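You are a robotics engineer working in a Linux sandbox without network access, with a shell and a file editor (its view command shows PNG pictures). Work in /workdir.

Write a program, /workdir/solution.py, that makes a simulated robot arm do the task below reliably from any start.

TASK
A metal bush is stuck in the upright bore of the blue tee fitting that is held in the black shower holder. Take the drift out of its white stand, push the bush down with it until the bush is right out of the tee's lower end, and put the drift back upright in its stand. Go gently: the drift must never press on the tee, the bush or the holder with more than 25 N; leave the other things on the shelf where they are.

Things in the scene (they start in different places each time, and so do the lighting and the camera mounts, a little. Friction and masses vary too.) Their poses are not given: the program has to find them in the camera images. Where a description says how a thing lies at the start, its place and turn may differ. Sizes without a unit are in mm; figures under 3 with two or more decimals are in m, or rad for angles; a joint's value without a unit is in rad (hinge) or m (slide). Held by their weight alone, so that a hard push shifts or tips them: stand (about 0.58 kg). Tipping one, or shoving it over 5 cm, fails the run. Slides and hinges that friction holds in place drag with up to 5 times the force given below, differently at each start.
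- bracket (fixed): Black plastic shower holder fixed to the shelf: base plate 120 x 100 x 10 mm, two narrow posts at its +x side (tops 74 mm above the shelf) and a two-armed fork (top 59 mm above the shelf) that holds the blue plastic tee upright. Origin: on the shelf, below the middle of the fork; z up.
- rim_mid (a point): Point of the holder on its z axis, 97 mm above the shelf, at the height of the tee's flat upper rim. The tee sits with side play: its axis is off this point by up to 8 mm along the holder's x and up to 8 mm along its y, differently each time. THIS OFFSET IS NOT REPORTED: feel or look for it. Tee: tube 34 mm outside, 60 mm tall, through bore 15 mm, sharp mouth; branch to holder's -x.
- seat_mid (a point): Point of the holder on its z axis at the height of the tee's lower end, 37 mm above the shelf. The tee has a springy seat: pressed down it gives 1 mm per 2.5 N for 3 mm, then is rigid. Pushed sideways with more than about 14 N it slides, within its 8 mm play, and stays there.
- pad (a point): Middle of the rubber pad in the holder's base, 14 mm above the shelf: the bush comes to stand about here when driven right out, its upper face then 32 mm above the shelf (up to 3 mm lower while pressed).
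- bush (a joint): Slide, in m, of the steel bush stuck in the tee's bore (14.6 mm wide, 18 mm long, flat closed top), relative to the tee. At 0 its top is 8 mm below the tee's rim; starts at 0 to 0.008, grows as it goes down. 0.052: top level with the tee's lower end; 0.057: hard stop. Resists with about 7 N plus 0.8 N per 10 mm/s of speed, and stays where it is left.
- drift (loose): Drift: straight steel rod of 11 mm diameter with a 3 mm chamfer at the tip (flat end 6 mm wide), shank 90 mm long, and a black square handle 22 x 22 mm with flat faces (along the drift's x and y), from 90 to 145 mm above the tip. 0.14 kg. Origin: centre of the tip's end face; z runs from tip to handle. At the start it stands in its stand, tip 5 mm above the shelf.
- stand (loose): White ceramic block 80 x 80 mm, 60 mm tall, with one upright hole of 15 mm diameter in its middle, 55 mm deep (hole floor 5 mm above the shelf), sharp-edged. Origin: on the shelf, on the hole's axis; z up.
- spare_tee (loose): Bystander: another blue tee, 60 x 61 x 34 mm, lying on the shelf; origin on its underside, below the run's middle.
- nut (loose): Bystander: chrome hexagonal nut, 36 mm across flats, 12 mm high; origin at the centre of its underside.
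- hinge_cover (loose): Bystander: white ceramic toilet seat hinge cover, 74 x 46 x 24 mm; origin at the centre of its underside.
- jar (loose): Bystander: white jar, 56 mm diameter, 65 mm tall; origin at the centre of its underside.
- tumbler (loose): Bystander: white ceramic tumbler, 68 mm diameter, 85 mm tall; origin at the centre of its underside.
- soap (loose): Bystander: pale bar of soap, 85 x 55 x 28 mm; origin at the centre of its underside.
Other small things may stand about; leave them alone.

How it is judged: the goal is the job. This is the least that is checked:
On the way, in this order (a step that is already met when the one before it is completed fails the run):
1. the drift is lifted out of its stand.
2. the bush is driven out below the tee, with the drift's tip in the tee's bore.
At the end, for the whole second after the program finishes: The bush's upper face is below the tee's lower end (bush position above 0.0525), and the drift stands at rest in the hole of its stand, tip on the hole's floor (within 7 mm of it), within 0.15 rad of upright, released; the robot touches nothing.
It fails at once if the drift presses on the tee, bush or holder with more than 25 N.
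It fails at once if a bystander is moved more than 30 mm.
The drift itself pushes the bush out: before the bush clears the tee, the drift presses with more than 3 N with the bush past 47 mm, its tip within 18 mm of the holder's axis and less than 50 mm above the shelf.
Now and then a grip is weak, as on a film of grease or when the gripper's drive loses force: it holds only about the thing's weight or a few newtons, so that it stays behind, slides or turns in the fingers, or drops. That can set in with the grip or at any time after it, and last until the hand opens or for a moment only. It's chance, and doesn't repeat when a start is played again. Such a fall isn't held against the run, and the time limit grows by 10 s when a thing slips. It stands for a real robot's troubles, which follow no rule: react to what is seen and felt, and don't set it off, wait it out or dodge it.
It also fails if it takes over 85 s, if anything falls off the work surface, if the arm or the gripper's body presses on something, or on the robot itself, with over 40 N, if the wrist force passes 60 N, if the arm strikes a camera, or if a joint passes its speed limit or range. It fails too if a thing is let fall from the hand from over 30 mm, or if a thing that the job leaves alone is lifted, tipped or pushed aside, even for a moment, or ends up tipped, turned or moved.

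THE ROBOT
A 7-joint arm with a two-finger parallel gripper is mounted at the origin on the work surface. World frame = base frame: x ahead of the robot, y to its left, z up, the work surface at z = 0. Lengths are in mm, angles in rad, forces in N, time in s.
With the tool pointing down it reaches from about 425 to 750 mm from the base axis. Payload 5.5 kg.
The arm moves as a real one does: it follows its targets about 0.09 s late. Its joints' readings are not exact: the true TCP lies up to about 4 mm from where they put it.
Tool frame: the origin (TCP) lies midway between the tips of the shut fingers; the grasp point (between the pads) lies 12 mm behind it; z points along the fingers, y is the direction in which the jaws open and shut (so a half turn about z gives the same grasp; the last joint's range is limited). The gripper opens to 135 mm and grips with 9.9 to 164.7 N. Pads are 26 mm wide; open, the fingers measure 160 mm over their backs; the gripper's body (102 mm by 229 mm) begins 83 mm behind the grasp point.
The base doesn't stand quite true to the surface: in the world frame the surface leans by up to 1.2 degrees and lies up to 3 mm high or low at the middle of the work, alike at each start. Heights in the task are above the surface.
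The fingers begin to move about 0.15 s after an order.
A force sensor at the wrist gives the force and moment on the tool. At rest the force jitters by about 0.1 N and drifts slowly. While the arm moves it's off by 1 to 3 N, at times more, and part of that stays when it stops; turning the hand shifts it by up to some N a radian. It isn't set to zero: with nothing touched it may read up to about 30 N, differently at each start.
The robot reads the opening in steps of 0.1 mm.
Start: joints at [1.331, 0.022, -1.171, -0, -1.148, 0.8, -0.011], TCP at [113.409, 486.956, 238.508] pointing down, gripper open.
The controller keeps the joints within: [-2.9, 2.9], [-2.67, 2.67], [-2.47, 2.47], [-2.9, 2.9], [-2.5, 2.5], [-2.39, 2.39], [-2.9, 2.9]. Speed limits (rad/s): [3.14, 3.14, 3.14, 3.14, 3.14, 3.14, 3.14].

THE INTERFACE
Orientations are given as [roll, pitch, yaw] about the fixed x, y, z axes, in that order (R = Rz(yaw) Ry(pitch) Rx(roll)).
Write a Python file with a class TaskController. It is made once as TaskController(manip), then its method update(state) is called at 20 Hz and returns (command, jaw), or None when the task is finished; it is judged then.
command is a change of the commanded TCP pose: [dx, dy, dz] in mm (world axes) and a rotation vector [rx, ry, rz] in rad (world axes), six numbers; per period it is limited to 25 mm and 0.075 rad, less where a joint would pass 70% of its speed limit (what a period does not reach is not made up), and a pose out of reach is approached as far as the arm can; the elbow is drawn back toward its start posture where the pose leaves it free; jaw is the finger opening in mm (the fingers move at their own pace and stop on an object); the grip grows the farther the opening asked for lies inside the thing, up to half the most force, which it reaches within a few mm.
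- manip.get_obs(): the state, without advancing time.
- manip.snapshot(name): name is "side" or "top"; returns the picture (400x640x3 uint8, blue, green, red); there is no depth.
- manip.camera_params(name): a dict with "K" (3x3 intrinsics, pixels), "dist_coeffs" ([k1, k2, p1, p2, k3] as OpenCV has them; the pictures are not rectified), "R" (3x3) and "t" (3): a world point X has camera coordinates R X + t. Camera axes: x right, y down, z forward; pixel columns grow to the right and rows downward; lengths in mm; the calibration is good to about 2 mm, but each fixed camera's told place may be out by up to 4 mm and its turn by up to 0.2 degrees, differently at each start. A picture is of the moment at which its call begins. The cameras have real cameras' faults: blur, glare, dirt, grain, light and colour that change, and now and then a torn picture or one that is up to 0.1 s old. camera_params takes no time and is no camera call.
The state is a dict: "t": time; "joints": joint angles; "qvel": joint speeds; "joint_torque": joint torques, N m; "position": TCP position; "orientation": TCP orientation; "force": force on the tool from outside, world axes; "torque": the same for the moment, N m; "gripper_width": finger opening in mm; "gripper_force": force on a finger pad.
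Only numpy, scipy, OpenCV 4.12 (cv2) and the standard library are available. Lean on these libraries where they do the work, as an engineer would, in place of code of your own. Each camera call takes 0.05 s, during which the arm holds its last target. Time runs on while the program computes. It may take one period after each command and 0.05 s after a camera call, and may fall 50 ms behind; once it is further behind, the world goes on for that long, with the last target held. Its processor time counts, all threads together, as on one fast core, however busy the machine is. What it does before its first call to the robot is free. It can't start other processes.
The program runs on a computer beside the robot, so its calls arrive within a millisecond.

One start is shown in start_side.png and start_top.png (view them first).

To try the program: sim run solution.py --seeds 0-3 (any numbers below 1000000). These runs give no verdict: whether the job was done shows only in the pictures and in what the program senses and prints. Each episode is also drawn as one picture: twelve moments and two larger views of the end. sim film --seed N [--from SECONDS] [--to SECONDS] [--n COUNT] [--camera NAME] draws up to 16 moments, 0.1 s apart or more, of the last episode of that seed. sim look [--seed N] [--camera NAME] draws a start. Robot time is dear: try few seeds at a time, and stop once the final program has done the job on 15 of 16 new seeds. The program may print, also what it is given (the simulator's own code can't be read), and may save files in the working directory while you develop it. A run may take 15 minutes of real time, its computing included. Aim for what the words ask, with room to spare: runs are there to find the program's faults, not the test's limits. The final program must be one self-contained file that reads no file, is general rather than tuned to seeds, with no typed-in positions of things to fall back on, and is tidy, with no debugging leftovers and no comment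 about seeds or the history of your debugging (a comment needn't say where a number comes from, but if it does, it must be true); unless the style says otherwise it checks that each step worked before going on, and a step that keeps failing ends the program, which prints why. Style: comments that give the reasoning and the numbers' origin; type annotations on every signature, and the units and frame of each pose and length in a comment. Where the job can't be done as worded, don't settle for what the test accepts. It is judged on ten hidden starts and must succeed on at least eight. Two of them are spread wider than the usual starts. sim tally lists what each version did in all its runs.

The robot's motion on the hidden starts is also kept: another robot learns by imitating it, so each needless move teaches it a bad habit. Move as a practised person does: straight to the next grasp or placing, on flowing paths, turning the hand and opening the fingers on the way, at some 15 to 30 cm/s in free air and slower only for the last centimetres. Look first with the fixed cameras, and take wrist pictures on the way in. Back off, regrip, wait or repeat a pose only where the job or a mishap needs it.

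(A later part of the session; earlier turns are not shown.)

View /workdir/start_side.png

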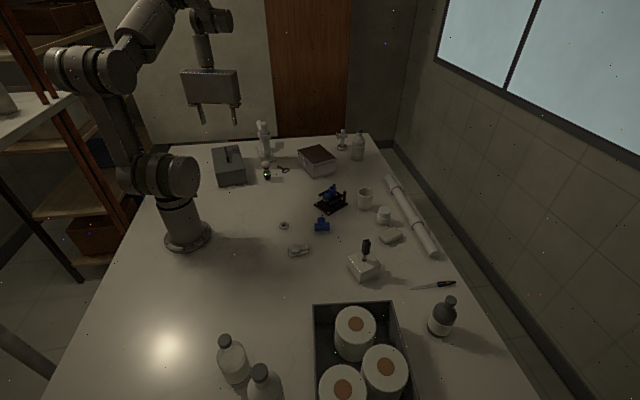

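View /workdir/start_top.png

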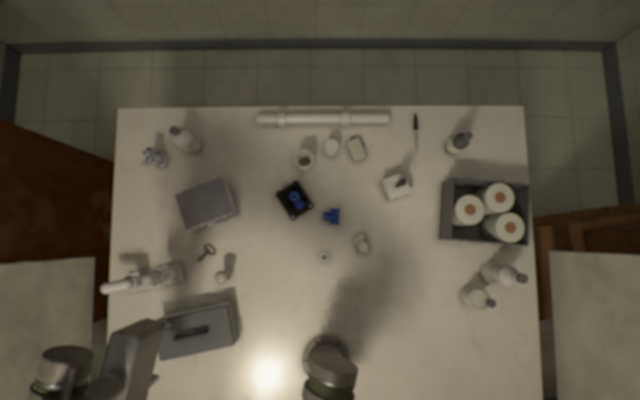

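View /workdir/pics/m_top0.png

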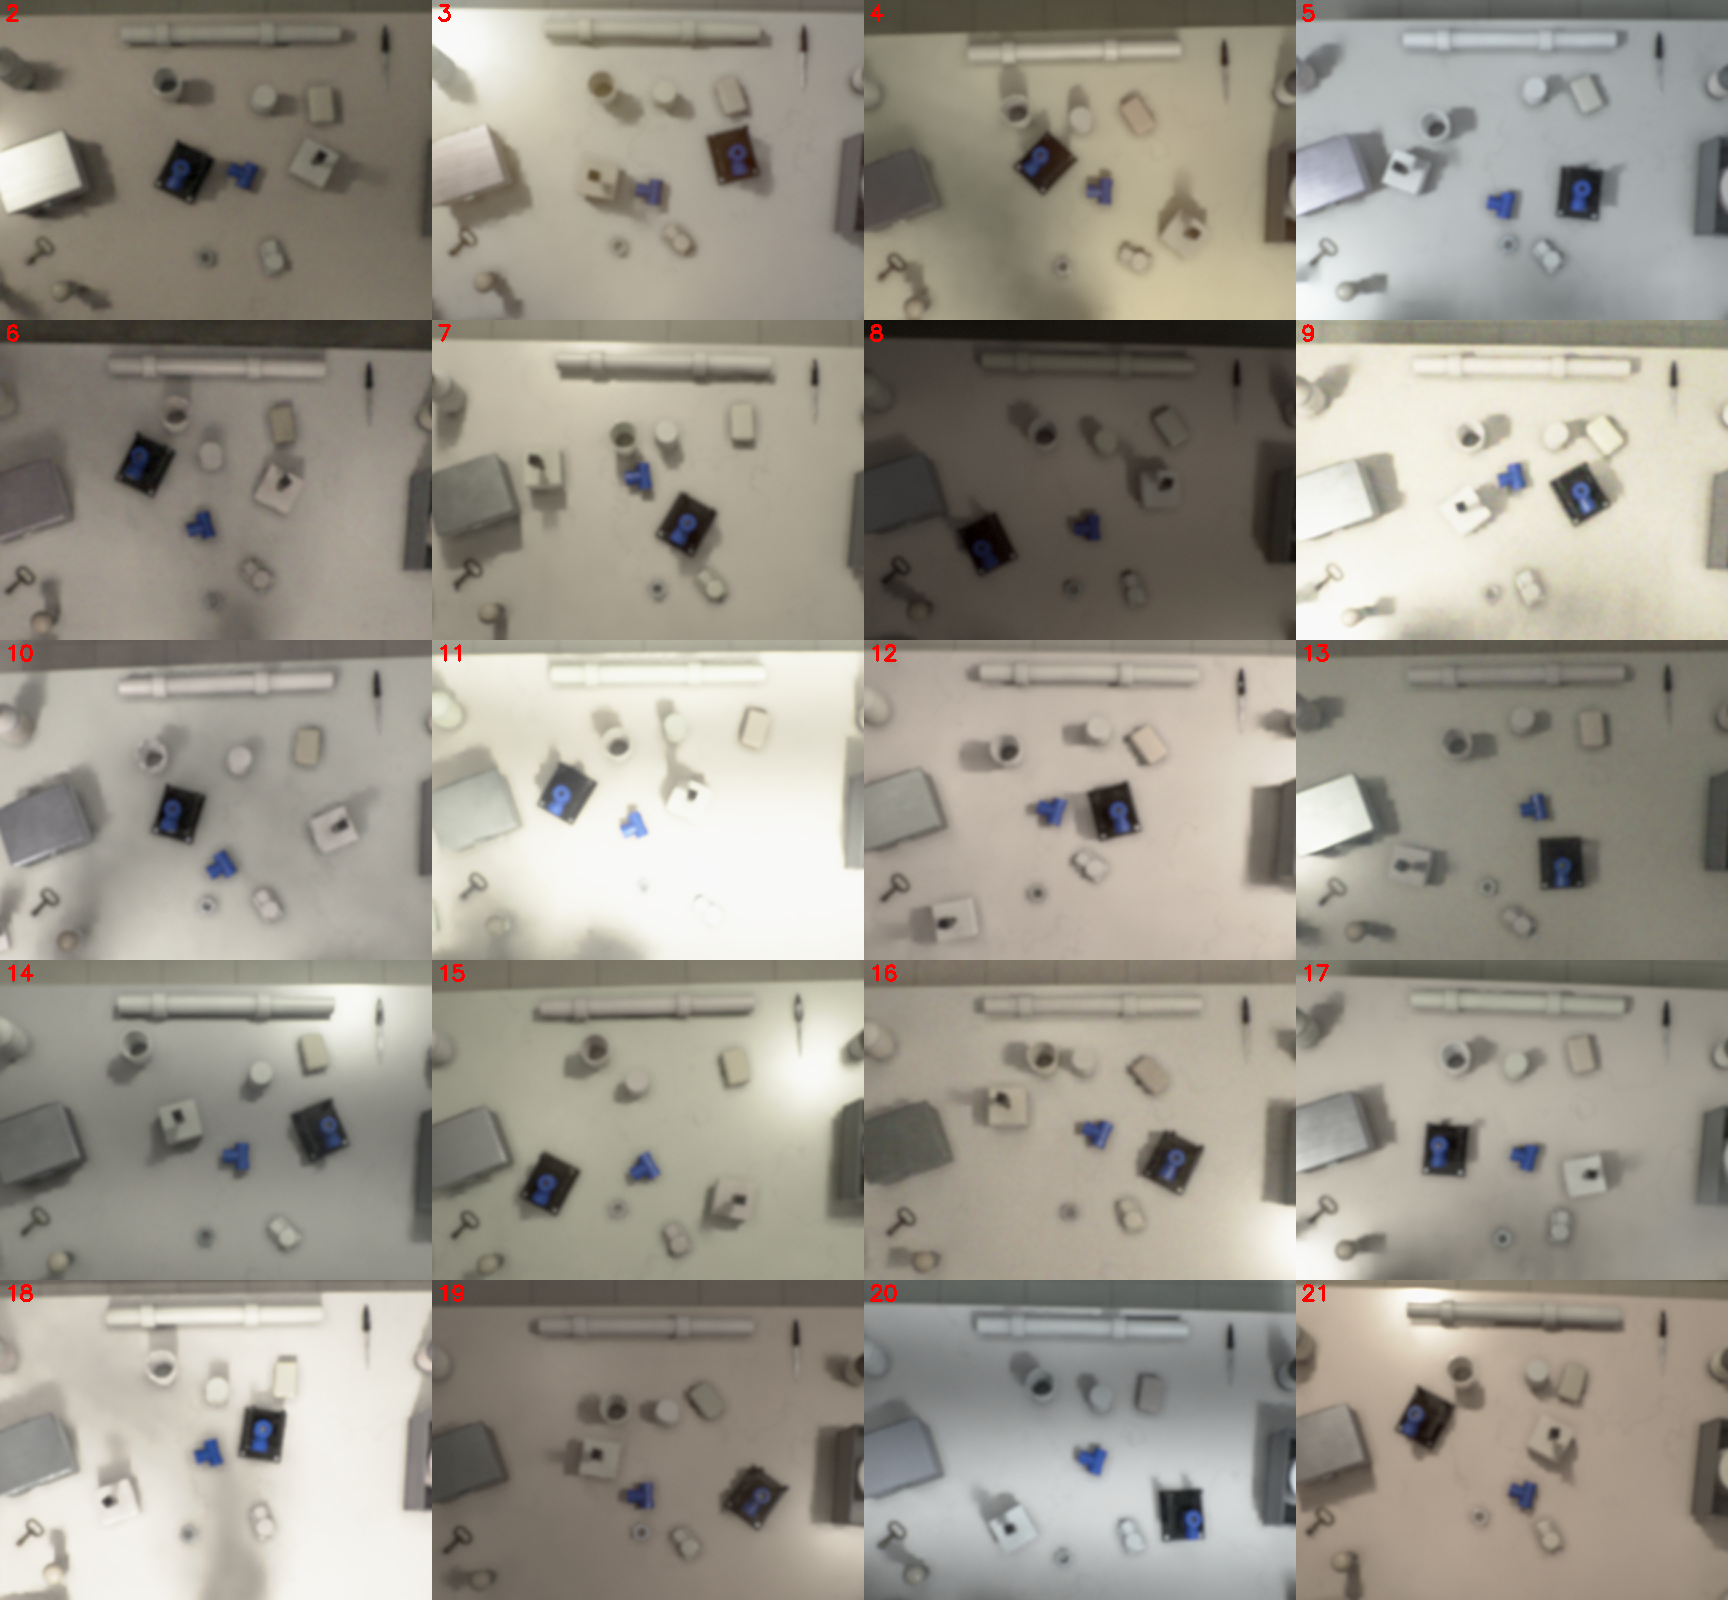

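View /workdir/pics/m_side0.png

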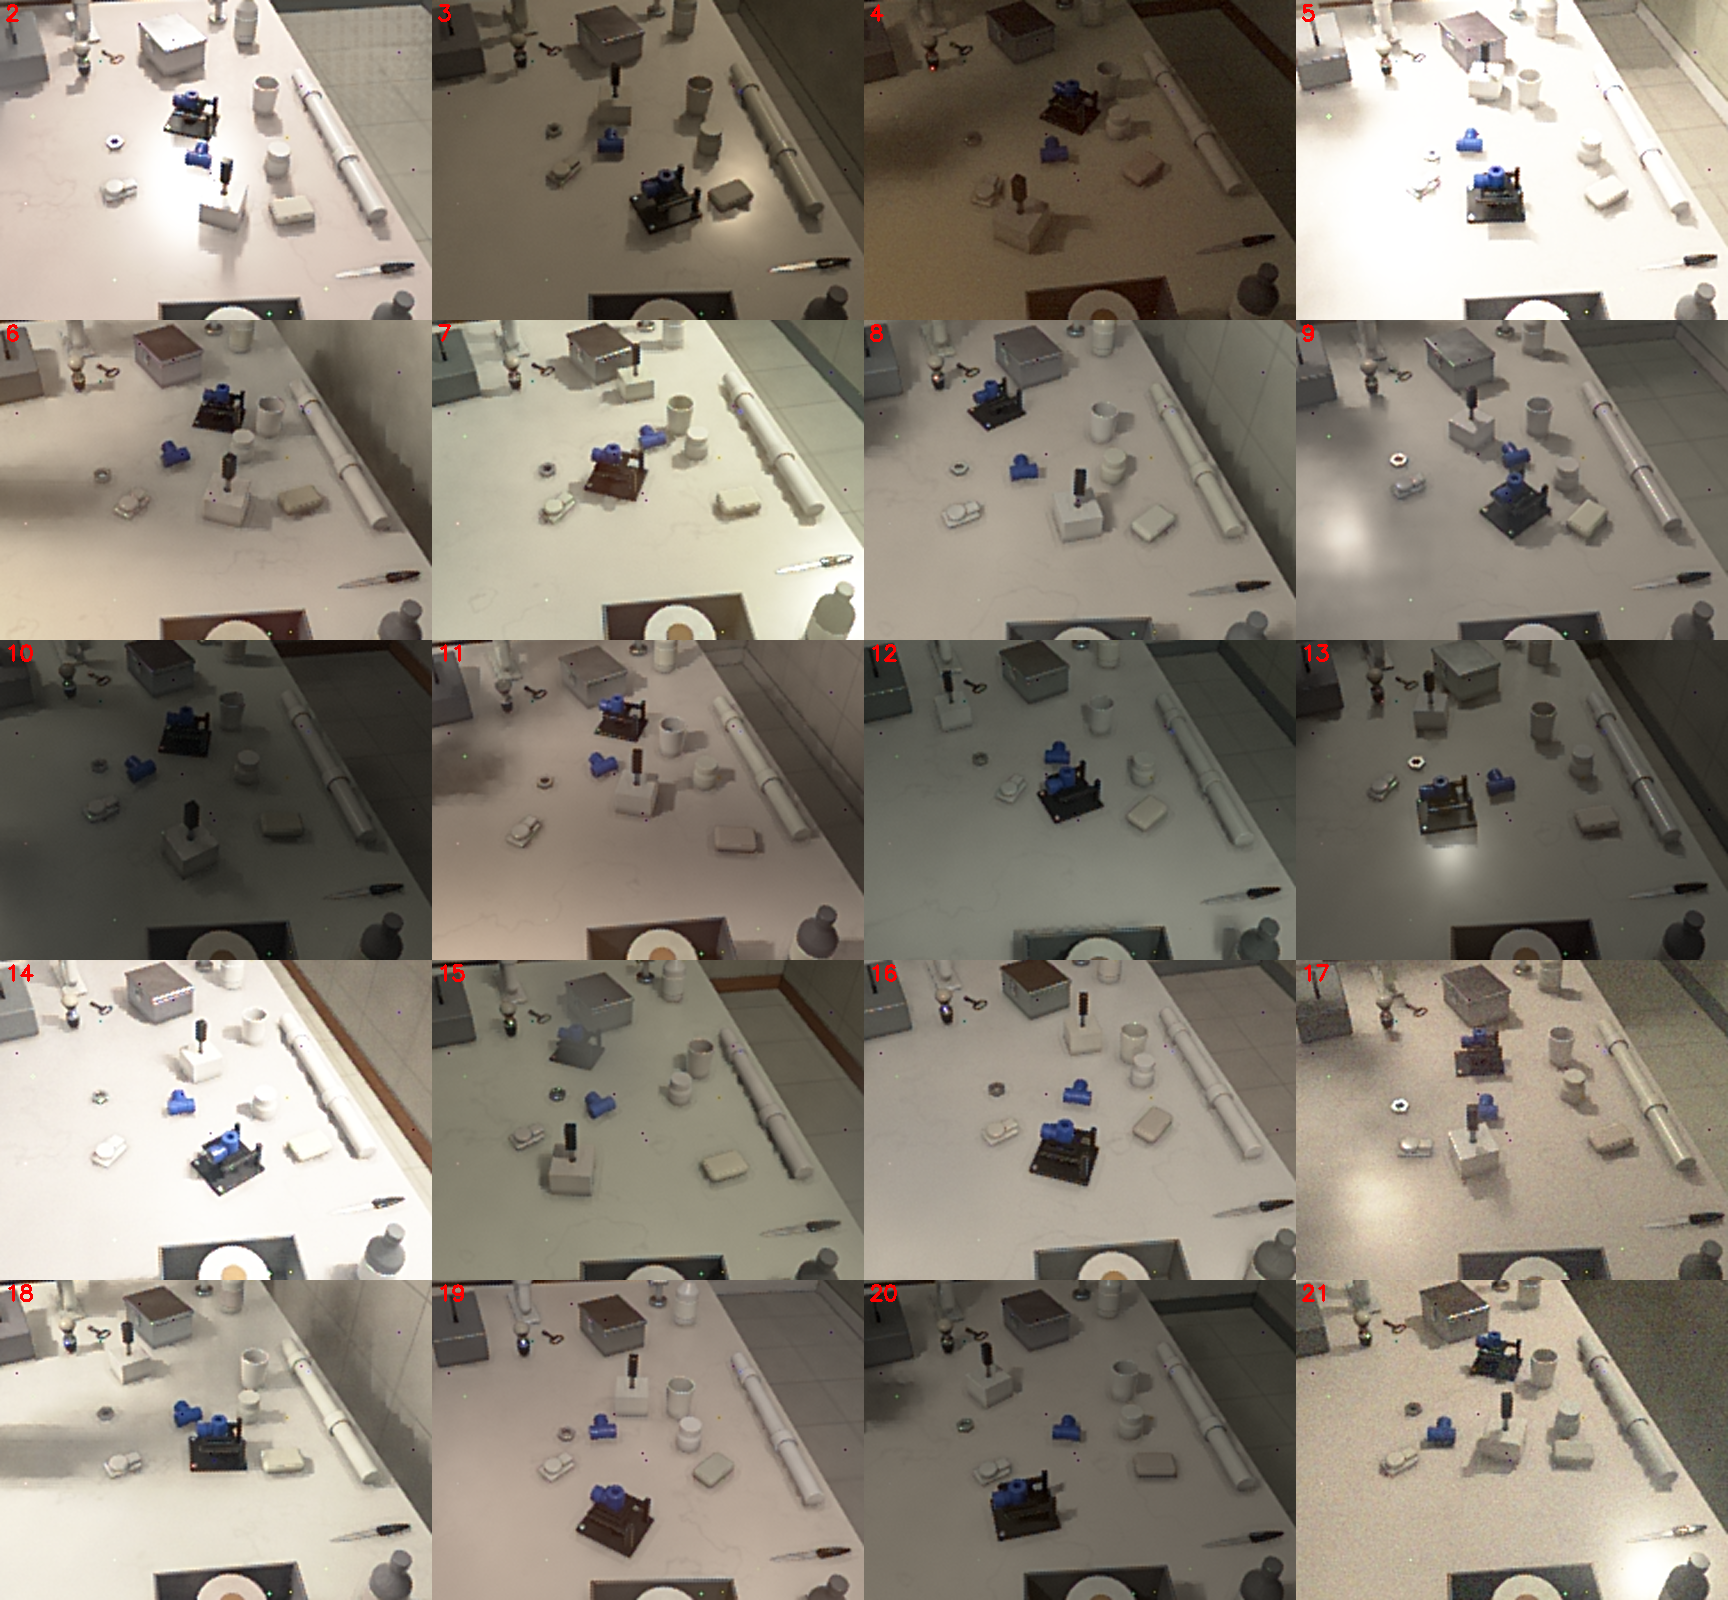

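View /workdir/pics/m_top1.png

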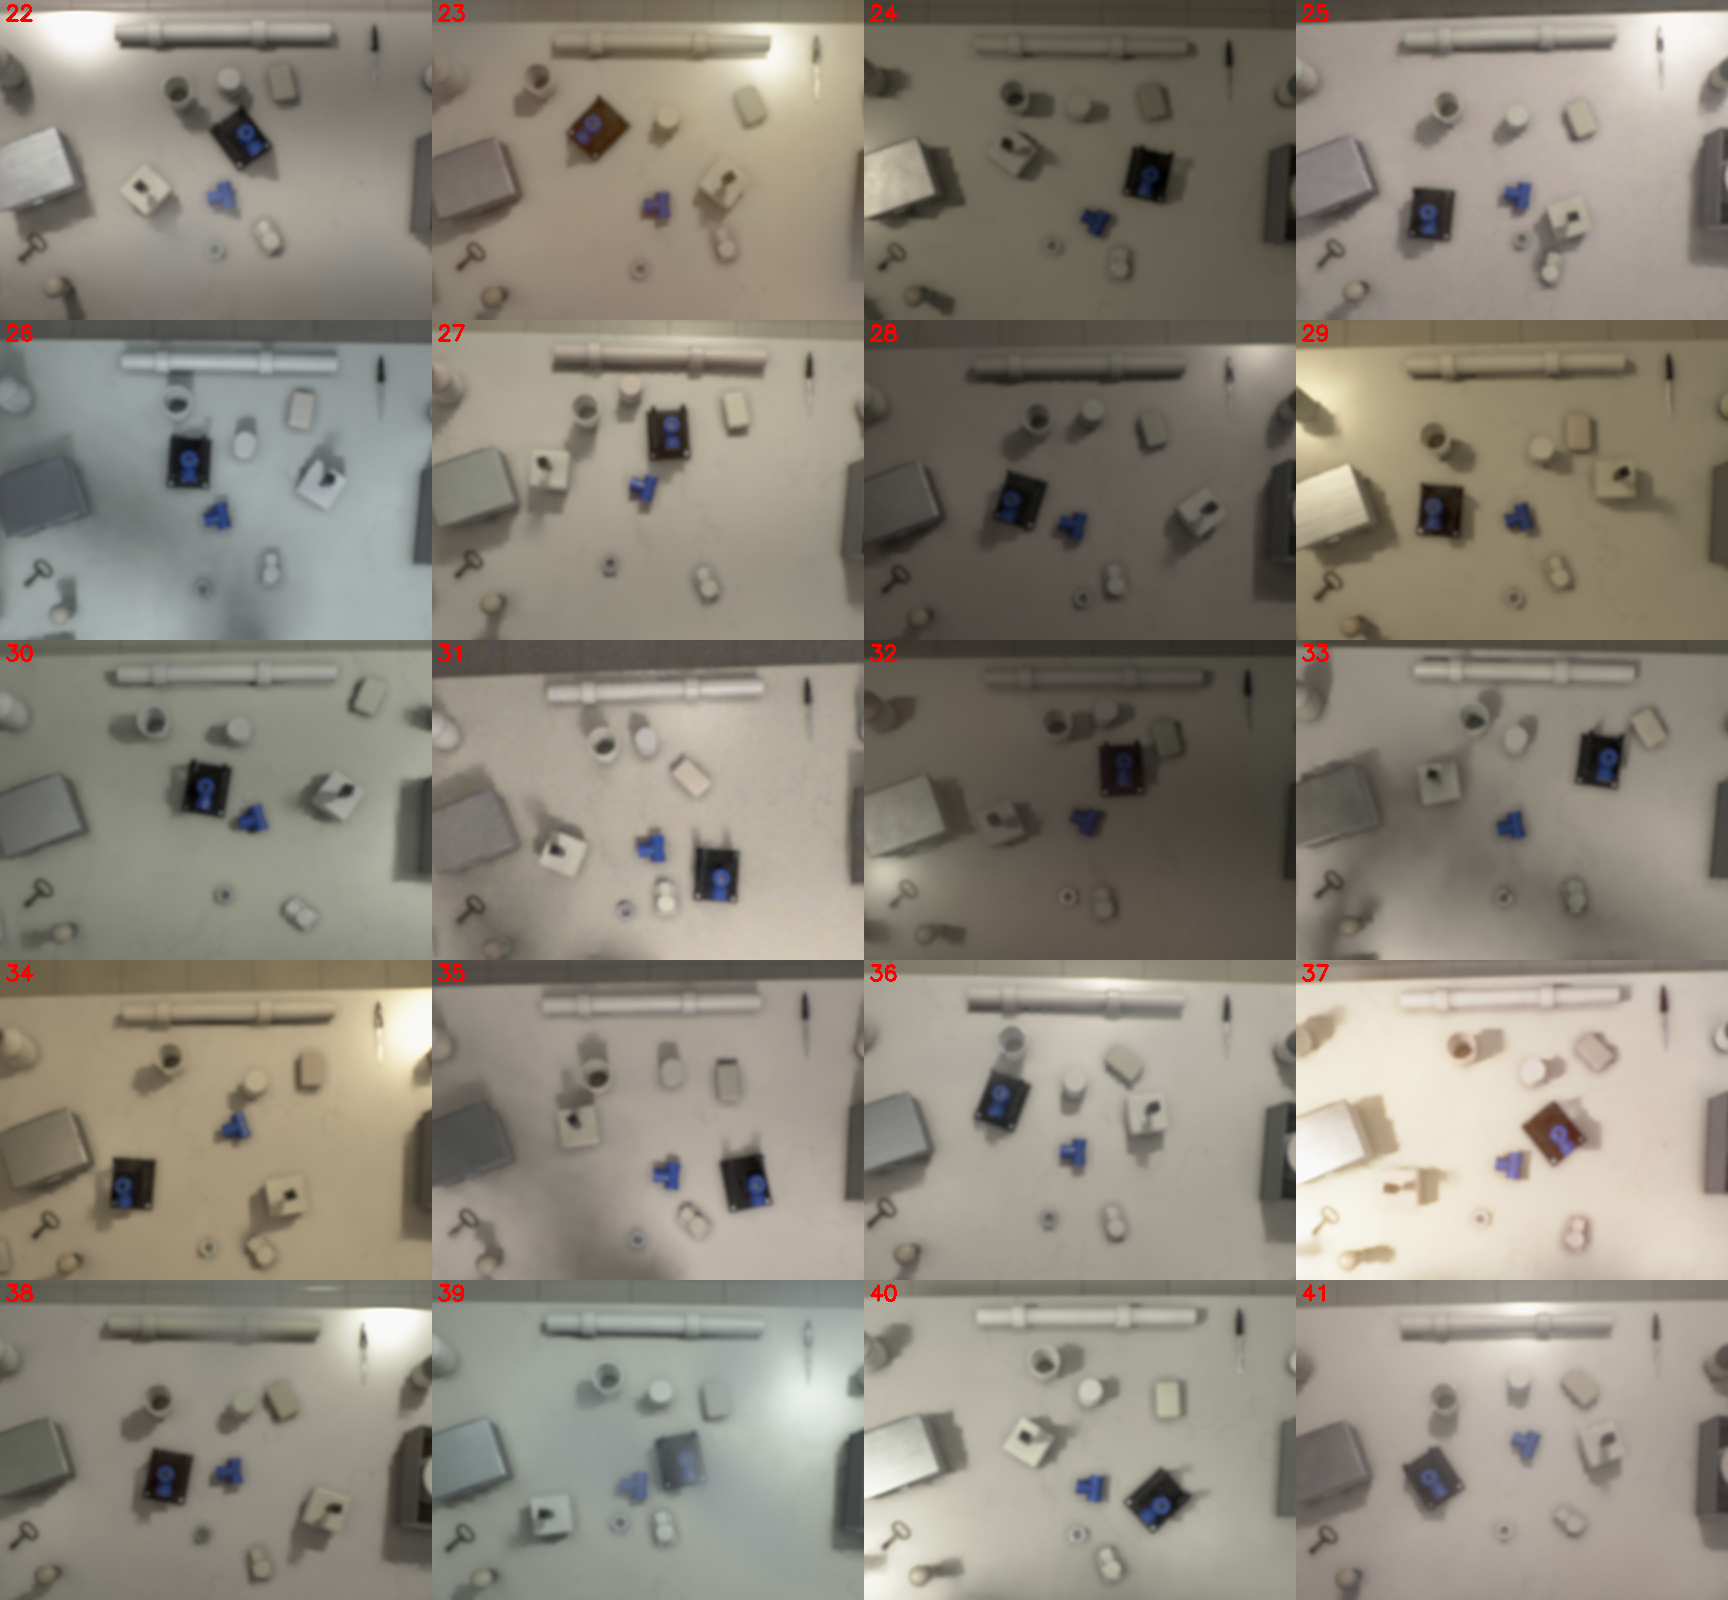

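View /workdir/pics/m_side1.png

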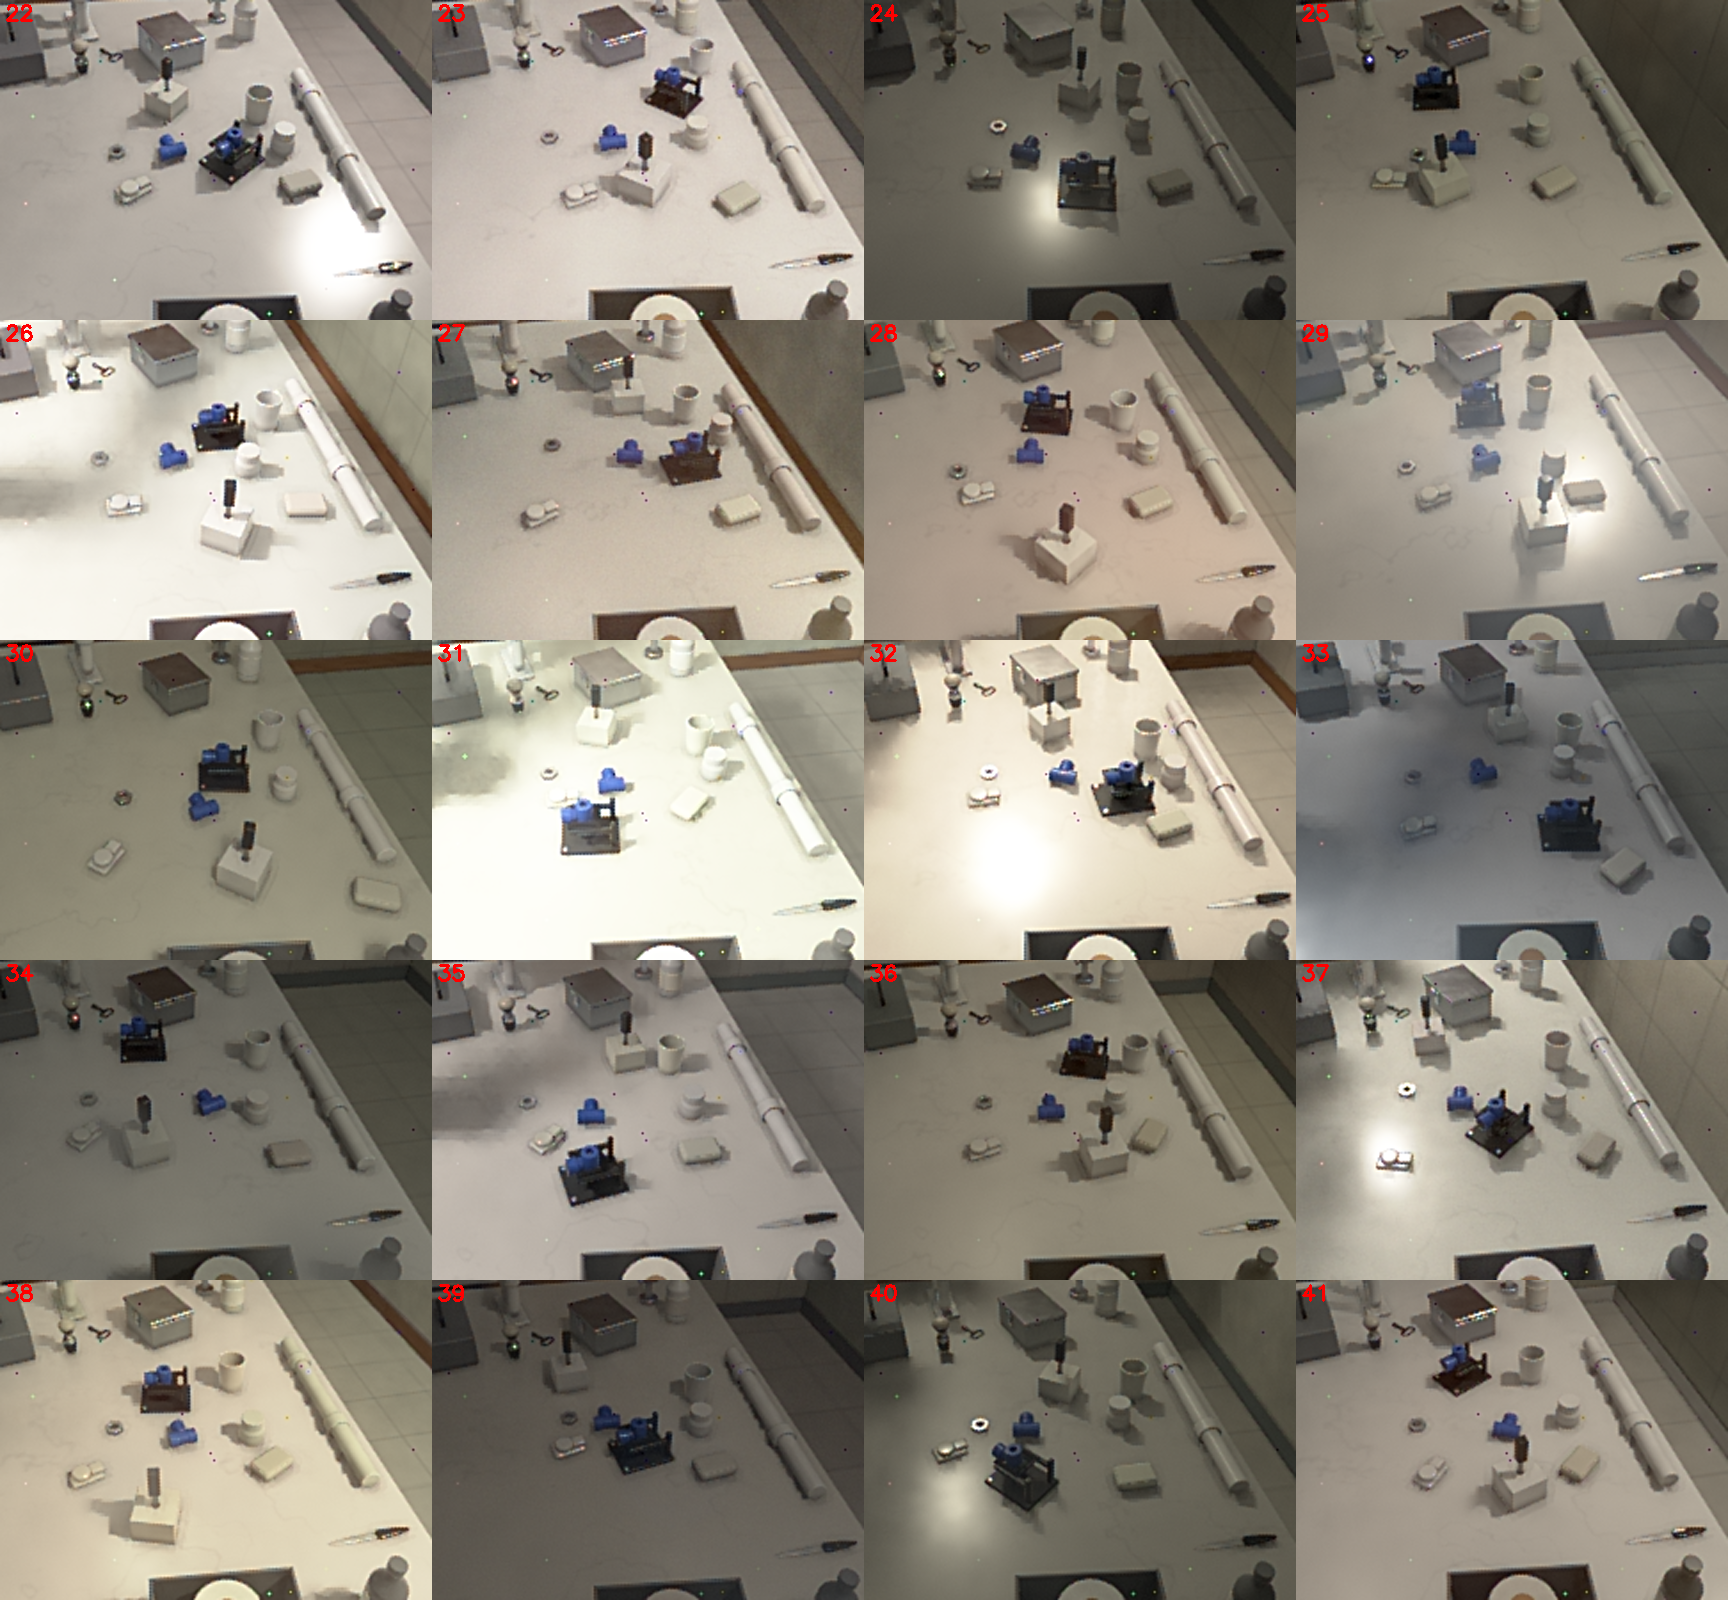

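```bash
cd /workdir; (for s in $(seq 42 121); do for c in side top; do f=$(sim look --seed $s --camera $c | awk '{print $2}'); mv $f looks/${c}_$s.png; done; done)
cat > reg.py <<'E'
import pickle,cv2,numpy as np,glob
from scipy.optimize import least_squares
def proj(c,X):
    return cv2.projectPoints(np.array(X,float).reshape(-1,3),cv2.Rodrigues(c['R'])[0],c['t'],c['K'],c['dist_coeffs'])[0].reshape(-1,2)
def feat(im):
    g=np.log(im.astype(np.float32).mean(2)+10); g=cv2.GaussianBlur(g,(0,0),1.0)
    m=np.hypot(cv2.Sobel(g,5,1,0),cv2.Sobel(g,5,0,1))
    return m/(cv2.GaussianBlur(m,(0,0),8)+.05)
d=pickle.load(open('data/p001.pkl','rb'))
out={}
for n in('side','top'):
    c=d['cam'][n]; ref=feat(np.median(d[n],0))
    gx,gy=np.meshgrid(np.arange(-100,950,10.),np.arange(-750,800,10.))
    P=np.c_[gx.ravel(),gy.ravel(),np.full(gx.size,25.)]
    keep=((P[:,0]>800)|(abs(P[:,1]-20)>370)|(P[:,0]<120))&~((P[:,1]>200)&(P[:,0]<250))
    uv=proj(c,P[keep]); mask=np.zeros((400,640),np.uint8)
    for u in uv: cv2.circle(mask,tuple(int(a) for a in u),3,255,-1)
    for f in sorted(glob.glob(f'looks/{n}_*.png')):
        s=int(f.split('_')[1][:-4]); im=cv2.imread(f); F=feat(im)
        best=None
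        for ang in(-3,-1.5,0,1.5,3):
            M=cv2.getRotationMatrix2D((320,200),ang,1); r=cv2.warpAffine((ref-ref[mask>0].mean())*(mask>0),M,(640,400)).astype(np.float32)
            cc=cv2.matchTemplate(cv2.copyMakeBorder(F,30,30,30,30,0),r,cv2.TM_CCORR); _,v,_,l=cv2.minMaxLoc(cc)
            if best is None or v>best[0]: M[:,2]+=np.array(l)-30; best=(v,M)
        H=np.linalg.inv(np.vstack([best[1],[0,0,1]])).astype(np.float32)
        for g in(9,3): cc,H=cv2.findTransformECC(F,ref,H,cv2.MOTION_HOMOGRAPHY,(3,40,1e-5),mask,g)
        q=cv2.perspectiveTransform(uv[None,::40],np.linalg.inv(H))[0]; X=P[keep][::40]; C0=-c['R'].T@c['t']
        def mk(p):
            R=cv2.Rodrigues(p[:3])[0]@c['R']; return dict(c,R=R,t=-R@(C0+p[3:]))
        p=least_squares(lambda p:np.r_[(proj(mk(p),X)-q).ravel(),p[3:]/10],np.zeros(6)).x
        out.setdefault(s,{'cam':{}})['cam'][n]=mk(p); out[s][n]=[im]
        if cc<.6: print(n,s,round(cc,2),p.round(2))
for k in(0,1): out[k]=pickle.load(open(f'data/p{k:03d}.pkl','rb'))
pickle.dump(out,open('set.pkl','wb'))
E
python3 reg.py
python3 - <<'E'
import pickle,numpy as np
d=pickle.load(open('/workdir/data/p001.pkl','rb'))
for n in('side','top'):
    a=np.array(d[n],float)[:,150:250,250:400]; print(n,a.mean((1,2,3)),(a-a.mean(0)).std((1,2,3)))
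E
```

```text
top 107 0.57 [ 8.000e-02 -2.000e-02 -1.000e-02  8.659e+01  3.567e+01 -2.590e+00]
top 11 0.46 [ 1.1000e-01 -3.0000e-02 -5.0000e-02  1.2586e+02  4.0300e+01 -3.4170e+01]
top 113 0.51 [ 1.3000e-01 -3.0000e-02 -4.0000e-02  1.4684e+02  4.4100e+01 -3.7030e+01]
top 25 0.47 [ 1.1000e-01 -4.0000e-02 -7.0000e-02  1.3019e+02  4.5980e+01 -1.6930e+01]
top 27 0.41 [ 1.700e-01 -8.000e-02 -4.000e-02  1.957e+02  9.219e+01 -7.101e+01]
top 34 0.46 [ 1.1000e-01 -2.0000e-02 -6.0000e-02  1.6451e+02  3.9600e+01 -2.9030e+01]
top 4 0.57 [ 6.00e-02 -1.00e-02 -5.00e-02  9.92e+01  6.43e+00 -4.08e+00]
top 41 0.46 [ 1.1000e-01 -5.0000e-02 -6.0000e-02  1.4098e+02  5.1950e+01 -2.5290e+01]
top 8 0.44 [ 1.100e-01 -5.000e-02 -2.000e-02  1.367e+02  6.173e+01 -3.987e+01]
top 86 0.5 [ 1.2000e-01 -3.0000e-02 -5.0000e-02  1.5324e+02  4.9510e+01 -2.8130e+01]
top 95 0.47 [ 1.1000e-01 -5.0000e-02 -4.0000e-02  1.4337e+02  4.3580e+01 -3.1540e+01]
side [ 97.88126667 102.15133333  88.6466      96.86326667  95.47826667
  97.03124444] [1.79717314 1.99261293 2.59298506 2.12662546 1.10403643 1.69006774]
top [110.10462222 110.10071111 110.09975556 110.10506667 108.29462222
 110.10608889] [0.53343274 0.53598659 0.53086242 0.53067359 0.60848693 0.53665019]
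```

```bash
cd /workdir; python3 - <<'E'
s=open('reg.py').read()
a=s.index("        best=None"); b=s.index("        def mk(p)")
s=s[:a]+'''        X=[];q=[]
        for (u,v),Xw in pts:
            T=ref[v-12:v+13,u-12:u+13]; W=cv2.copyMakeBorder(F,45,45,45,45,0)[v+5:v+86,u+5:u+86]
            cc=cv2.matchTemplate(W,T,cv2.TM_CCOEFF_NORMED); _,m,_,l=cv2.minMaxLoc(cc)
            if m>.6 and 0<l[0]<56 and 0<l[1]<56:
                x,y=l; dx=(cc[y,x+1]-cc[y,x-1])/2/(2*m-cc[y,x+1]-cc[y,x-1]); dy=(cc[y+1,x]-cc[y-1,x])/2/(2*m-cc[y+1,x]-cc[y-1,x])
                X.append(Xw); q.append((u+x-28+dx,v+y-28+dy))
        X=np.array(X);q=np.array(q); C0=-c['R'].T@c['t']
        _,inl=cv2.estimateAffinePartial2D(proj(c,X),q,ransacReprojThreshold=4); X=X[inl.ravel()>0];q=q[inl.ravel()>0]
'''+s[b:]
s=s.replace("p[3:]/10],np.zeros(6)).x","p[3:]/15],np.zeros(6),loss='soft_l1',f_scale=.5,x_scale=[.001]*3+[1]*3).x; cc=np.median(np.abs(proj(mk(p),X)-q))")
s=s.replace("if cc<.6: print(n,s,round(cc,2),p.round(2))","if cc>.5 or len(X)<15 or abs(p[3:]).max()>60: print(n,s,len(X),round(cc,2),p.round(2))")
s=s.replace("    for f in sorted","""    mask[:14]=0;mask[-14:]=0
    pts=[(tuple(k),P[keep][np.argmin(np.linalg.norm(uv-k,axis=1))]) for k in cv2.goodFeaturesToTrack(ref,80,.02,8,mask=mask,blockSize=9).reshape(-1,2).astype(int)]
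    def bp(k):
        r=c['R'].T@np.r_[cv2.undistortPoints(np.array([[k]],float),c['K'],c['dist_coeffs']).ravel(),1]; C=-c['R'].T@c['t']; return C+r*(40-C[2])/r[2]
    pts=[(k,bp(k)) for k,_ in pts]
    for f in sorted""")
open('reg.py','w').write(s)
E
python3 reg.py
cat > v2.py <<'E'
import pickle,cv2,numpy as np
from reg2 import proj
E
rm v2.py
```

```text
top 61 47 0.51 [ 2.000e-02  4.000e-02 -3.000e-02  1.629e+01 -2.581e+01 -1.310e+00]
top 68 31 0.52 [ 1.000e-02  0.000e+00 -3.000e-02  2.920e+00  2.504e+01 -4.340e+01]
top 98 34 0.52 [ 0.000e+00  3.000e-02 -2.000e-02  1.327e+01 -2.521e+01  1.155e+01]
```

```bash
cd /workdir; cat > perc.py <<'E'
import cv2, numpy as np
from scipy.optimize import least_squares
cv2.setNumThreads(1)
CELL=3.0
AREA=(240.,-450.,186,300)
class View:
    def __init__(s,c,frames):
        s.K,s.dist,s.R,s.t=(np.asarray(c[k],float) for k in("K","dist_coeffs","R","t"))
        s.rvec=cv2.Rodrigues(s.R)[0]; s.eye=-s.R.T@s.t
        im=np.median(np.array(frames),0).astype(np.float32)
        med=cv2.medianBlur(im,3)
        k=np.ones((3,3),np.uint8);k[1,1]=0
        im=np.clip(im,cv2.erode(im,k)-6,cv2.dilate(im,k)+6)
        u,v=s.project([[550,0,0]])[0].astype(int)
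        tab=np.median(im[v-50:v+50:2,u-70:u+70:2].reshape(-1,3),0)
        s.im=im/tab
        s.grey=s.im.mean(2)
        s.blue=s.im[...,0]-.5*(s.im[...,1]+s.im[...,2])
        s.log=np.log(s.grey+.1)
    def project(s,X):
        return cv2.projectPoints(np.asarray(X,float).reshape(-1,3),s.rvec,s.t,s.K,s.dist)[0].reshape(-1,2)
    def plan(s,img,z):
        H=np.c_[s.R[:,0]*CELL,s.R[:,1]*CELL,s.R@[AREA[0],AREA[1],z]+s.t]
        mx,my=cv2.initUndistortRectifyMap(s.K,s.dist,np.linalg.inv(H),np.eye(3),AREA[2:],cv2.CV_32FC1)
        return cv2.remap(img,mx,my,cv2.INTER_LINEAR,borderMode=cv2.BORDER_REPLICATE)
def disc(d):
    n=int(d/CELL)|1
    return cv2.getStructuringElement(cv2.MORPH_ELLIPSE,(n,n))
def mean(im,d):
    k=disc(d).astype(np.float32); return cv2.filter2D(im,-1,k/k.sum())
GX,GY=np.meshgrid(AREA[0]+CELL*np.arange(AREA[2]),AREA[1]+CELL*np.arange(AREA[3]))
REACH=(np.hypot(GX,GY)>380)&(np.hypot(GX,GY)<790)
def peaks(sc,n):
    sc=sc*REACH;out=[]
    for _ in range(n):
        i=np.unravel_index(sc.argmax(),sc.shape); out.append((GX[i],GY[i],sc[i])); sc=sc*(np.hypot(GX-GX[i],GY-GY[i])>50)
    return out
def tee_map(side,top):
    def hat(v,z):
        p=v.plan(v.blue/(v.grey+.3),z); return np.maximum(mean(p,30)-mean(p,150),0)
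    p=top.plan(top.log,10)
    dark=np.maximum(mean(p,220)-mean(cv2.dilate(p,disc(15)),90),0)
    return np.cbrt(hat(top,95)*hat(side,88)*dark)
def drift_map(side,top):
    p=top.plan(top.log,140)
    t=mean(cv2.morphologyEx(p,cv2.MORPH_BLACKHAT,disc(50)),15)
    bar=cv2.morphologyEx(side.log,cv2.MORPH_BLACKHAT,np.ones((1,13),np.uint8))
    s=np.sort([mean(side.plan(bar,z),15) for z in(100,112,124,136,148)],0)[:4].mean(0)
    return np.sqrt(t*s)
E
cat > t1.py <<'E'
import pickle,time
from perc import *
D=pickle.load(open('set.pkl','rb'));res={}
for k in sorted(D):
    d=D[k];t=time.process_time()
    S,T=[View(d['cam'][n],d[n][:3]) for n in('side','top')]
    a=peaks(tee_map(S,T),2); b=peaks(drift_map(S,T)*(np.hypot(GX-a[0][0],GY-a[0][1])>100),2)
    res[k]=(a,b)
    print(k,np.round(a,2).ravel(),np.round(b,2).ravel(),round(time.process_time()-t,2),'TEE?'*int(a[1][2]>.6*a[0][2]),'DR?'*int(b[1][2]>.6*b[0][2]))
pickle.dump(res,open('coarse.pkl','wb'))
E
python3 -c "
import numpy as np;np.set_printoptions(suppress=True,linewidth=200);exec(open('t1.py').read())"
```

```text
0 [651.   162.     0.15 576.   -15.     0.05] [ 588.   -102.      0.82  678.     39.      0.35] 0.23  
1 [ 492.    -96.      0.41  450.   -450.      0.03] [441.   306.     0.98 438.   237.     0.44] 0.17  
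2 [561.   108.     0.35 534.   327.     0.07] [ 582.   -177.      1.    468.    354.      0.43] 0.14  
3 [ 591.   -189.      0.29  525.    324.      0.05] [531.   117.     0.76 528.    66.     0.53] 0.13  DR?
4 [621.    81.     0.45 540.   -54.     0.12] [ 447.   -234.      0.81  552.    -36.      0.36] 0.13  
5 [ 525.   -156.      0.38  495.     48.      0.05] [564.   237.     0.72 327.   306.     0.32] 0.13  
6 [657.   165.     0.47 606.   159.     0.09] [ 597.   -138.      0.87  324.    312.      0.27] 0.14  
7 [504.   -57.     0.4  618.    60.     0.06] [624.   264.     0.78 291.   315.     0.34] 0.18  
8 [ 444.    222.      0.45  537.   -450.      0.08] [ 585.   -168.      1.03  687.   -147.      0.27] 0.22  
9 [ 585.   -132.      0.33  540.   -156.      0.06] [540.   123.     0.71 528.    60.     0.29] 0.16  
10 [582.   123.     0.42 531.   123.     0.07] [ 528.   -225.      0.91  324.    309.      0.23] 0.14  
11 [594.   219.     0.32 543.    57.     0.05] [582.   -66.     0.77 588.   -15.     0.28] 0.14  
12 [ 561.    -63.      0.4   582.   -450.      0.07] [321.   285.     0.99 690.   -84.     0.29] 0.14  
13 [438.   -93.     0.31 525.   318.     0.04] [441.   243.     0.69 444.   180.     0.42] 0.14  DR?
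14 [ 594.   -213.      0.33  546.   -228.      0.06] [606.   105.     0.92 486.   342.     0.21] 0.14  
15 [ 474.    228.      0.27  513.   -441.      0.06] [ 429.   -174.      0.87  297.    357.      0.24] 0.14  
16 [ 522.   -171.      0.38  597.   -450.      0.04] [642.   192.     1.04 627.   135.     0.26] 0.14  
17 [534.   162.     0.38 516.     0.     0.12] [ 477.   -159.      0.48  327.    309.      0.38] 0.14  DR?
18 [606.   -99.     0.4  558.   -84.     0.15] [453.   225.     0.87 453.   168.     0.35] 0.14  
19 [ 483.   -246.      0.34  534.   -450.      0.06] [567.   105.     1.   561.    54.     0.27] 0.13  
20 [ 435.   -243.      0.43  534.   -447.      0.06] [405.   150.     1.07 405.    93.     0.27] 0.13  
21 [624.   210.     0.38 732.   -66.     0.03] [588.   -87.     0.95 294.   315.     0.39] 0.13  
22 [633.   -48.     0.4  597.   -84.     0.13] [513.   168.     0.77 291.   309.     0.42] 0.13  
23 [ 678.    153.      0.38  411.   -450.      0.03] [ 555.   -132.      0.79  639.     15.      0.28] 0.12  
24 [ 570.   -150.      0.29  561.    336.      0.05] [624.   162.     1.02 477.   348.     0.49] 0.12  
25 [ 471.    192.      0.36  546.   -450.      0.06] [ 450.   -117.      0.81  633.   -117.      0.37] 0.12  
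26 [ 645.     90.      0.4   609.   -435.      0.03] [ 597.   -207.      0.99  750.     99.      0.24] 0.13  
27 [702.   -21.     0.35 654.   -36.     0.18] [603.   249.     0.86 717.    87.     0.32] 0.13  
28 [558.   153.     0.39 507.   153.     0.07] [ 528.   -267.      0.91  699.   -123.      0.29] 0.13  
29 [552.   180.     0.33 519.    21.     0.1 ] [ 606.   -210.      0.64  294.    306.      0.33] 0.13  
30 [ 615.     54.      0.42  582.   -450.      0.1 ] [ 594.   -237.      0.88  546.    -39.      0.26] 0.13  
31 [ 444.   -126.      0.33  519.   -450.      0.05] [504.   213.     0.69 720.    99.     0.22] 0.12  
32 [675.   -63.     0.35 627.   -78.     0.05] [546.   207.     0.55 537.   144.     0.45] 0.12  DR?
33 [ 678.   -180.      0.4   627.   -177.      0.05] [621.   186.     0.67 606.   126.     0.35] 0.12  
34 [471.   231.     0.45 423.   216.     0.06] [ 447.   -117.      0.86  291.    354.      0.25] 0.14  
35 [ 465.   -210.      0.43  537.   -450.      0.04] [597.   168.     0.79 681.   105.     0.3 ] 0.12  
36 [645.   165.     0.35 594.   159.     0.1 ] [ 612.   -156.      0.82  291.    336.      0.29] 0.12  
37 [ 561.    -93.      0.32  534.   -450.      0.05] [450.   252.     0.63 447.   189.     0.39] 0.13  DR?
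38 [525.   102.     0.4  504.   -48.     0.06] [ 453.   -252.      0.66  294.    348.      0.22] 0.13  
39 [ 564.    -63.      0.19  441.   -450.      0.08] [441.   219.     0.8  390.   201.     0.32] 0.13  
40 [ 450.   -150.      0.3   555.    333.      0.03] [588.   132.     0.75 576.    72.     0.47] 0.14  DR?
41 [516.   177.     0.3  480.   141.     0.08] [ 585.   -207.      0.67  390.   -114.      0.22] 0.13  
42 [543.   117.     0.37 498.    93.     0.1 ] [ 468.   -162.      0.57  513.    303.      0.35] 0.13  DR?
43 [495.   132.     0.38 507.     0.     0.03] [ 390.   -168.      0.73  321.    324.      0.32] 0.12  
44 [591.   135.     0.25 552.   102.     0.12] [ 534.   -135.      0.79  555.     -3.      0.36] 0.12  
45 [663.    96.     0.45 588.   -36.     0.12] [ 498.   -174.      1.07  324.    330.      0.31] 0.12  
46 [633.   183.     0.53 585.   168.     0.06] [ 567.   -150.      1.02  327.    312.      0.23] 0.13  
47 [480.   231.     0.42 507.    30.     0.06] [ 438.   -156.      0.91  294.    303.      0.41] 0.13  
48 [456.   129.     0.32 411.   105.     0.05] [ 534.   -159.      1.14  525.   -210.      0.4 ] 0.13  
49 [441.   195.     0.41 396.   171.     0.09] [ 483.   -210.      1.    294.    306.      0.45] 0.14  
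50 [534.   180.     0.47 534.    51.     0.08] [ 534.   -186.      0.89  534.     42.      0.29] 0.13  
51 [ 531.   -246.      0.45  492.    -63.      0.07] [522.   105.     1.04 513.    51.     0.38] 0.13  
52 [ 519.    -66.      0.4   582.   -450.      0.06] [543.   216.     0.82 375.   -63.     0.3 ] 0.12  
53 [ 543.   -243.      0.34  498.   -267.      0.06] [ 492.     99.      0.92  702.   -132.      0.31] 0.12  
54 [ 498.   -105.      0.36  516.   -441.      0.02] [408.   228.     0.83 327.   318.     0.24] 0.13  
55 [ 516.   -135.      0.38  537.     21.      0.04] [426.   213.     0.9  429.   147.     0.29] 0.13  
56 [ 537.    105.      0.4   531.   -450.      0.04] [ 555.   -213.      0.75  552.      6.      0.36] 0.13  
57 [483.   120.     0.4  483.   -15.     0.12] [ 438.   -255.      0.88  492.     -9.      0.34] 0.13  
58 [ 648.   -192.      0.37  510.   -450.      0.05] [672.   240.     0.77 723.   108.     0.28] 0.17  
59 [ 396.   -177.      0.39  531.    -51.      0.07] [447.   234.     0.74 294.   306.     0.39] 0.2  
60 [ 588.   -165.      0.41  540.   -180.      0.07] [594.   117.     1.04 600.   168.     0.26] 0.13  
61 [ 573.    -69.      0.4   534.   -102.      0.14] [462.   225.     0.78 453.   156.     0.37] 0.12  
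62 [ 420.   -126.      0.42  534.   -450.      0.06] [522.   180.     0.9  516.   126.     0.27] 0.13  
63 [ 390.   -222.      0.4   495.    -39.      0.05] [612.   159.     0.95 294.   309.     0.39] 0.13  
64 [ 558.   -189.      0.43  519.   -450.      0.06] [486.   192.     0.88 480.   129.     0.39] 0.13  
65 [ 579.   -168.      0.52  438.   -435.      0.06] [477.   162.     0.91 663.    27.     0.31] 0.13  
66 [ 513.   -201.      0.46  462.   -198.      0.04] [687.    75.     1.14 750.   138.     0.33] 0.12  
67 [ 477.   -210.      0.4   540.    -18.      0.11] [561.    81.     1.03 552.    24.     0.49] 0.13  
68 [ 597.    183.      0.46  537.   -450.      0.08] [ 537.   -159.      0.77  519.     36.      0.23] 0.12  
69 [528.   165.     0.43 546.   -57.     0.09] [ 600.   -126.      1.07  672.   -114.      0.33] 0.13  
70 [ 531.    225.      0.38  612.   -450.      0.06] [ 504.   -141.      0.55  324.    321.      0.17] 0.13  
71 [522.   159.     0.3  477.   135.     0.09] [ 624.   -234.      0.72  492.    321.      0.38] 0.13  
72 [ 543.   -246.      0.29  450.   -450.      0.05] [516.    57.     0.69 513.     6.     0.43] 0.12  DR?
73 [ 600.   -303.      0.41  537.   -450.      0.08] [645.    69.     0.99 291.   357.     0.29] 0.13  
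74 [480.   -81.     0.3  525.    57.     0.08] [537.   249.     0.62 531.   186.     0.44] 0.13  DR?
75 [465.    51.     0.4  417.    36.     0.06] [ 489.   -228.      1.13  291.    342.      0.27] 0.14  
76 [462.   186.     0.35 441.     0.     0.07] [ 510.   -234.      0.71  714.     15.      0.22] 0.14  
77 [ 462.   -270.      0.28  567.    342.      0.04] [594.    63.     0.96 588.     9.     0.48] 0.14  
78 [ 498.   -123.      0.3   534.   -450.      0.04] [417.   243.     0.77 417.   183.     0.5 ] 0.14  DR?
79 [ 396.   -243.      0.41  537.   -450.      0.07] [450.    96.     1.11 288.   342.     0.27] 0.14  
80 [ 642.    -84.      0.41  597.   -108.      0.07] [516.   201.     0.74 723.    45.     0.24] 0.14  
81 [579.   -63.     0.39 531.   -48.     0.15] [606.   240.     0.65 597.   174.     0.24] 0.13  
82 [ 477.    -54.      0.39  438.   -426.      0.04] [618.   258.     0.8  606.   195.     0.31] 0.13  
83 [579.   132.     0.34 531.   -15.     0.04] [ 537.   -180.      0.98  324.    327.      0.28] 0.13  
84 [ 630.    231.      0.36  573.   -450.      0.09] [ 597.   -132.      0.78  531.   -123.      0.19] 0.13  
85 [ 546.   -102.      0.36  501.    -78.      0.16] [498.   204.     0.75 492.   147.     0.29] 0.13  
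86 [609.   129.     0.29 567.    -3.     0.12] [ 531.   -129.      0.28  321.    327.      0.25] 0.13  DR?
87 [ 564.   -288.      0.43  489.   -423.      0.04] [501.   114.     1.11 324.   330.     0.46] 0.14  
88 [ 552.   -306.      0.31  504.   -321.      0.07] [543.   102.     0.98 288.   336.     0.33] 0.13  
89 [ 423.   -135.      0.29  540.    309.      0.05] [495.   171.     0.51 471.   336.     0.4 ] 0.14  DR?
90 [537.   183.     0.39 489.   168.     0.08] [ 597.   -219.      0.79  555.     30.      0.42] 0.13  
91 [600.   114.     0.37 543.   -18.     0.06] [ 492.   -216.      0.67  633.     -3.      0.28] 0.12  
92 [ 366.   -216.      0.4   531.    330.      0.06] [474.    15.     0.92 297.   309.     0.39] 0.13  
93 [ 528.   -138.      0.4   483.   -162.      0.09] [420.   240.     0.88 420.   180.     0.54] 0.13  DR?
94 [ 480.   -252.      0.29  546.   -273.      0.04] [432.   141.     0.59 324.   333.     0.29] 0.13  
95 [ 402.   -192.      0.4   516.     51.      0.04] [501.   189.     0.7  540.    42.     0.33] 0.13  
96 [462.   189.     0.35 573.   339.     0.06] [ 504.   -156.      0.5   486.    339.      0.45] 0.13  DR?
97 [579.   162.     0.29 564.   114.     0.1 ] [ 615.   -141.      0.92  600.   -189.      0.31] 0.14  
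98 [ 444.   -117.      0.32  777.    141.      0.02] [648.   240.     0.92 678.    30.     0.24] 0.14  
99 [594.   -96.     0.4  627.   354.     0.04] [516.   234.     0.95 510.   171.     0.57] 0.14  DR?
100 [675.   147.     0.47 618.    15.     0.1 ] [ 558.   -174.      0.88  621.     12.      0.28] 0.14  
101 [ 540.   -183.      0.39  468.   -441.      0.07] [648.    75.     0.98 342.   393.     0.25] 0.14  
102 [ 459.    120.      0.39  579.   -450.      0.08] [ 423.   -237.      0.79  696.     54.      0.29] 0.13  
103 [ 609.   -192.      0.37  561.   -207.      0.1 ] [573.   165.     0.75 564.   111.     0.45] 0.13  DR?
104 [546.   219.     0.46 519.    66.     0.11] [ 492.   -108.      0.97  504.    -54.      0.35] 0.13  
105 [462.   171.     0.31 414.   153.     0.08] [ 444.   -255.      0.75  297.    318.      0.31] 0.13  
106 [ 585.   -132.      0.37  597.    345.      0.04] [684.   183.     1.09 669.   117.     0.43] 0.13  
107 [570.   153.     0.43 522.   138.     0.09] [ 495.   -225.      1.04  327.    318.      0.28] 0.13  
108 [555.   108.     0.29 510.    84.     0.08] [ 567.   -312.      1.    297.    318.      0.27] 0.12  
109 [ 483.   -153.      0.36  606.   -432.      0.03] [354.   240.     0.81 360.   180.     0.3 ] 0.13  
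110 [ 462.   -174.      0.35  435.   -450.      0.08] [474.   132.     0.84 471.    75.     0.27] 0.15  
111 [492.   186.     0.48 480.    36.     0.07] [ 708.    -84.      1.01  690.   -147.      0.4 ] 0.13  
112 [516.   222.     0.38 501.     0.     0.07] [ 570.   -156.      1.06  288.    318.      0.41] 0.14  
113 [438.   189.     0.39 399.   156.     0.07] [ 528.    -27.      0.86  435.   -447.      0.29] 0.13  
114 [ 528.   -165.      0.35  552.    336.      0.05] [648.    93.     0.73 294.   297.     0.43] 0.13  
115 [ 570.   -174.      0.3   525.   -198.      0.12] [642.   228.     0.7  288.   321.     0.26] 0.13  
116 [648.   189.     0.35 600.   174.     0.13] [ 585.   -174.      0.7   609.     27.      0.39] 0.13  
117 [ 501.     69.      0.47  588.   -450.      0.05] [ 408.   -243.      1.06  474.    -33.      0.37] 0.14  
118 [ 456.   -225.      0.33  438.   -450.      0.04] [699.   156.     0.94 681.    99.     0.42] 0.14  
119 [ 606.    189.      0.41  510.   -423.      0.03] [ 453.   -207.      0.78  489.   -159.      0.22] 0.13  
120 [ 546.     96.      0.41  534.   -450.      0.08] [ 522.   -186.      0.73  510.   -120.      0.4 ] 0.14  
121 [582.    45.     0.44 537.    21.     0.14] [ 633.   -231.      1.1   621.   -282.      0.43] 0.14
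```

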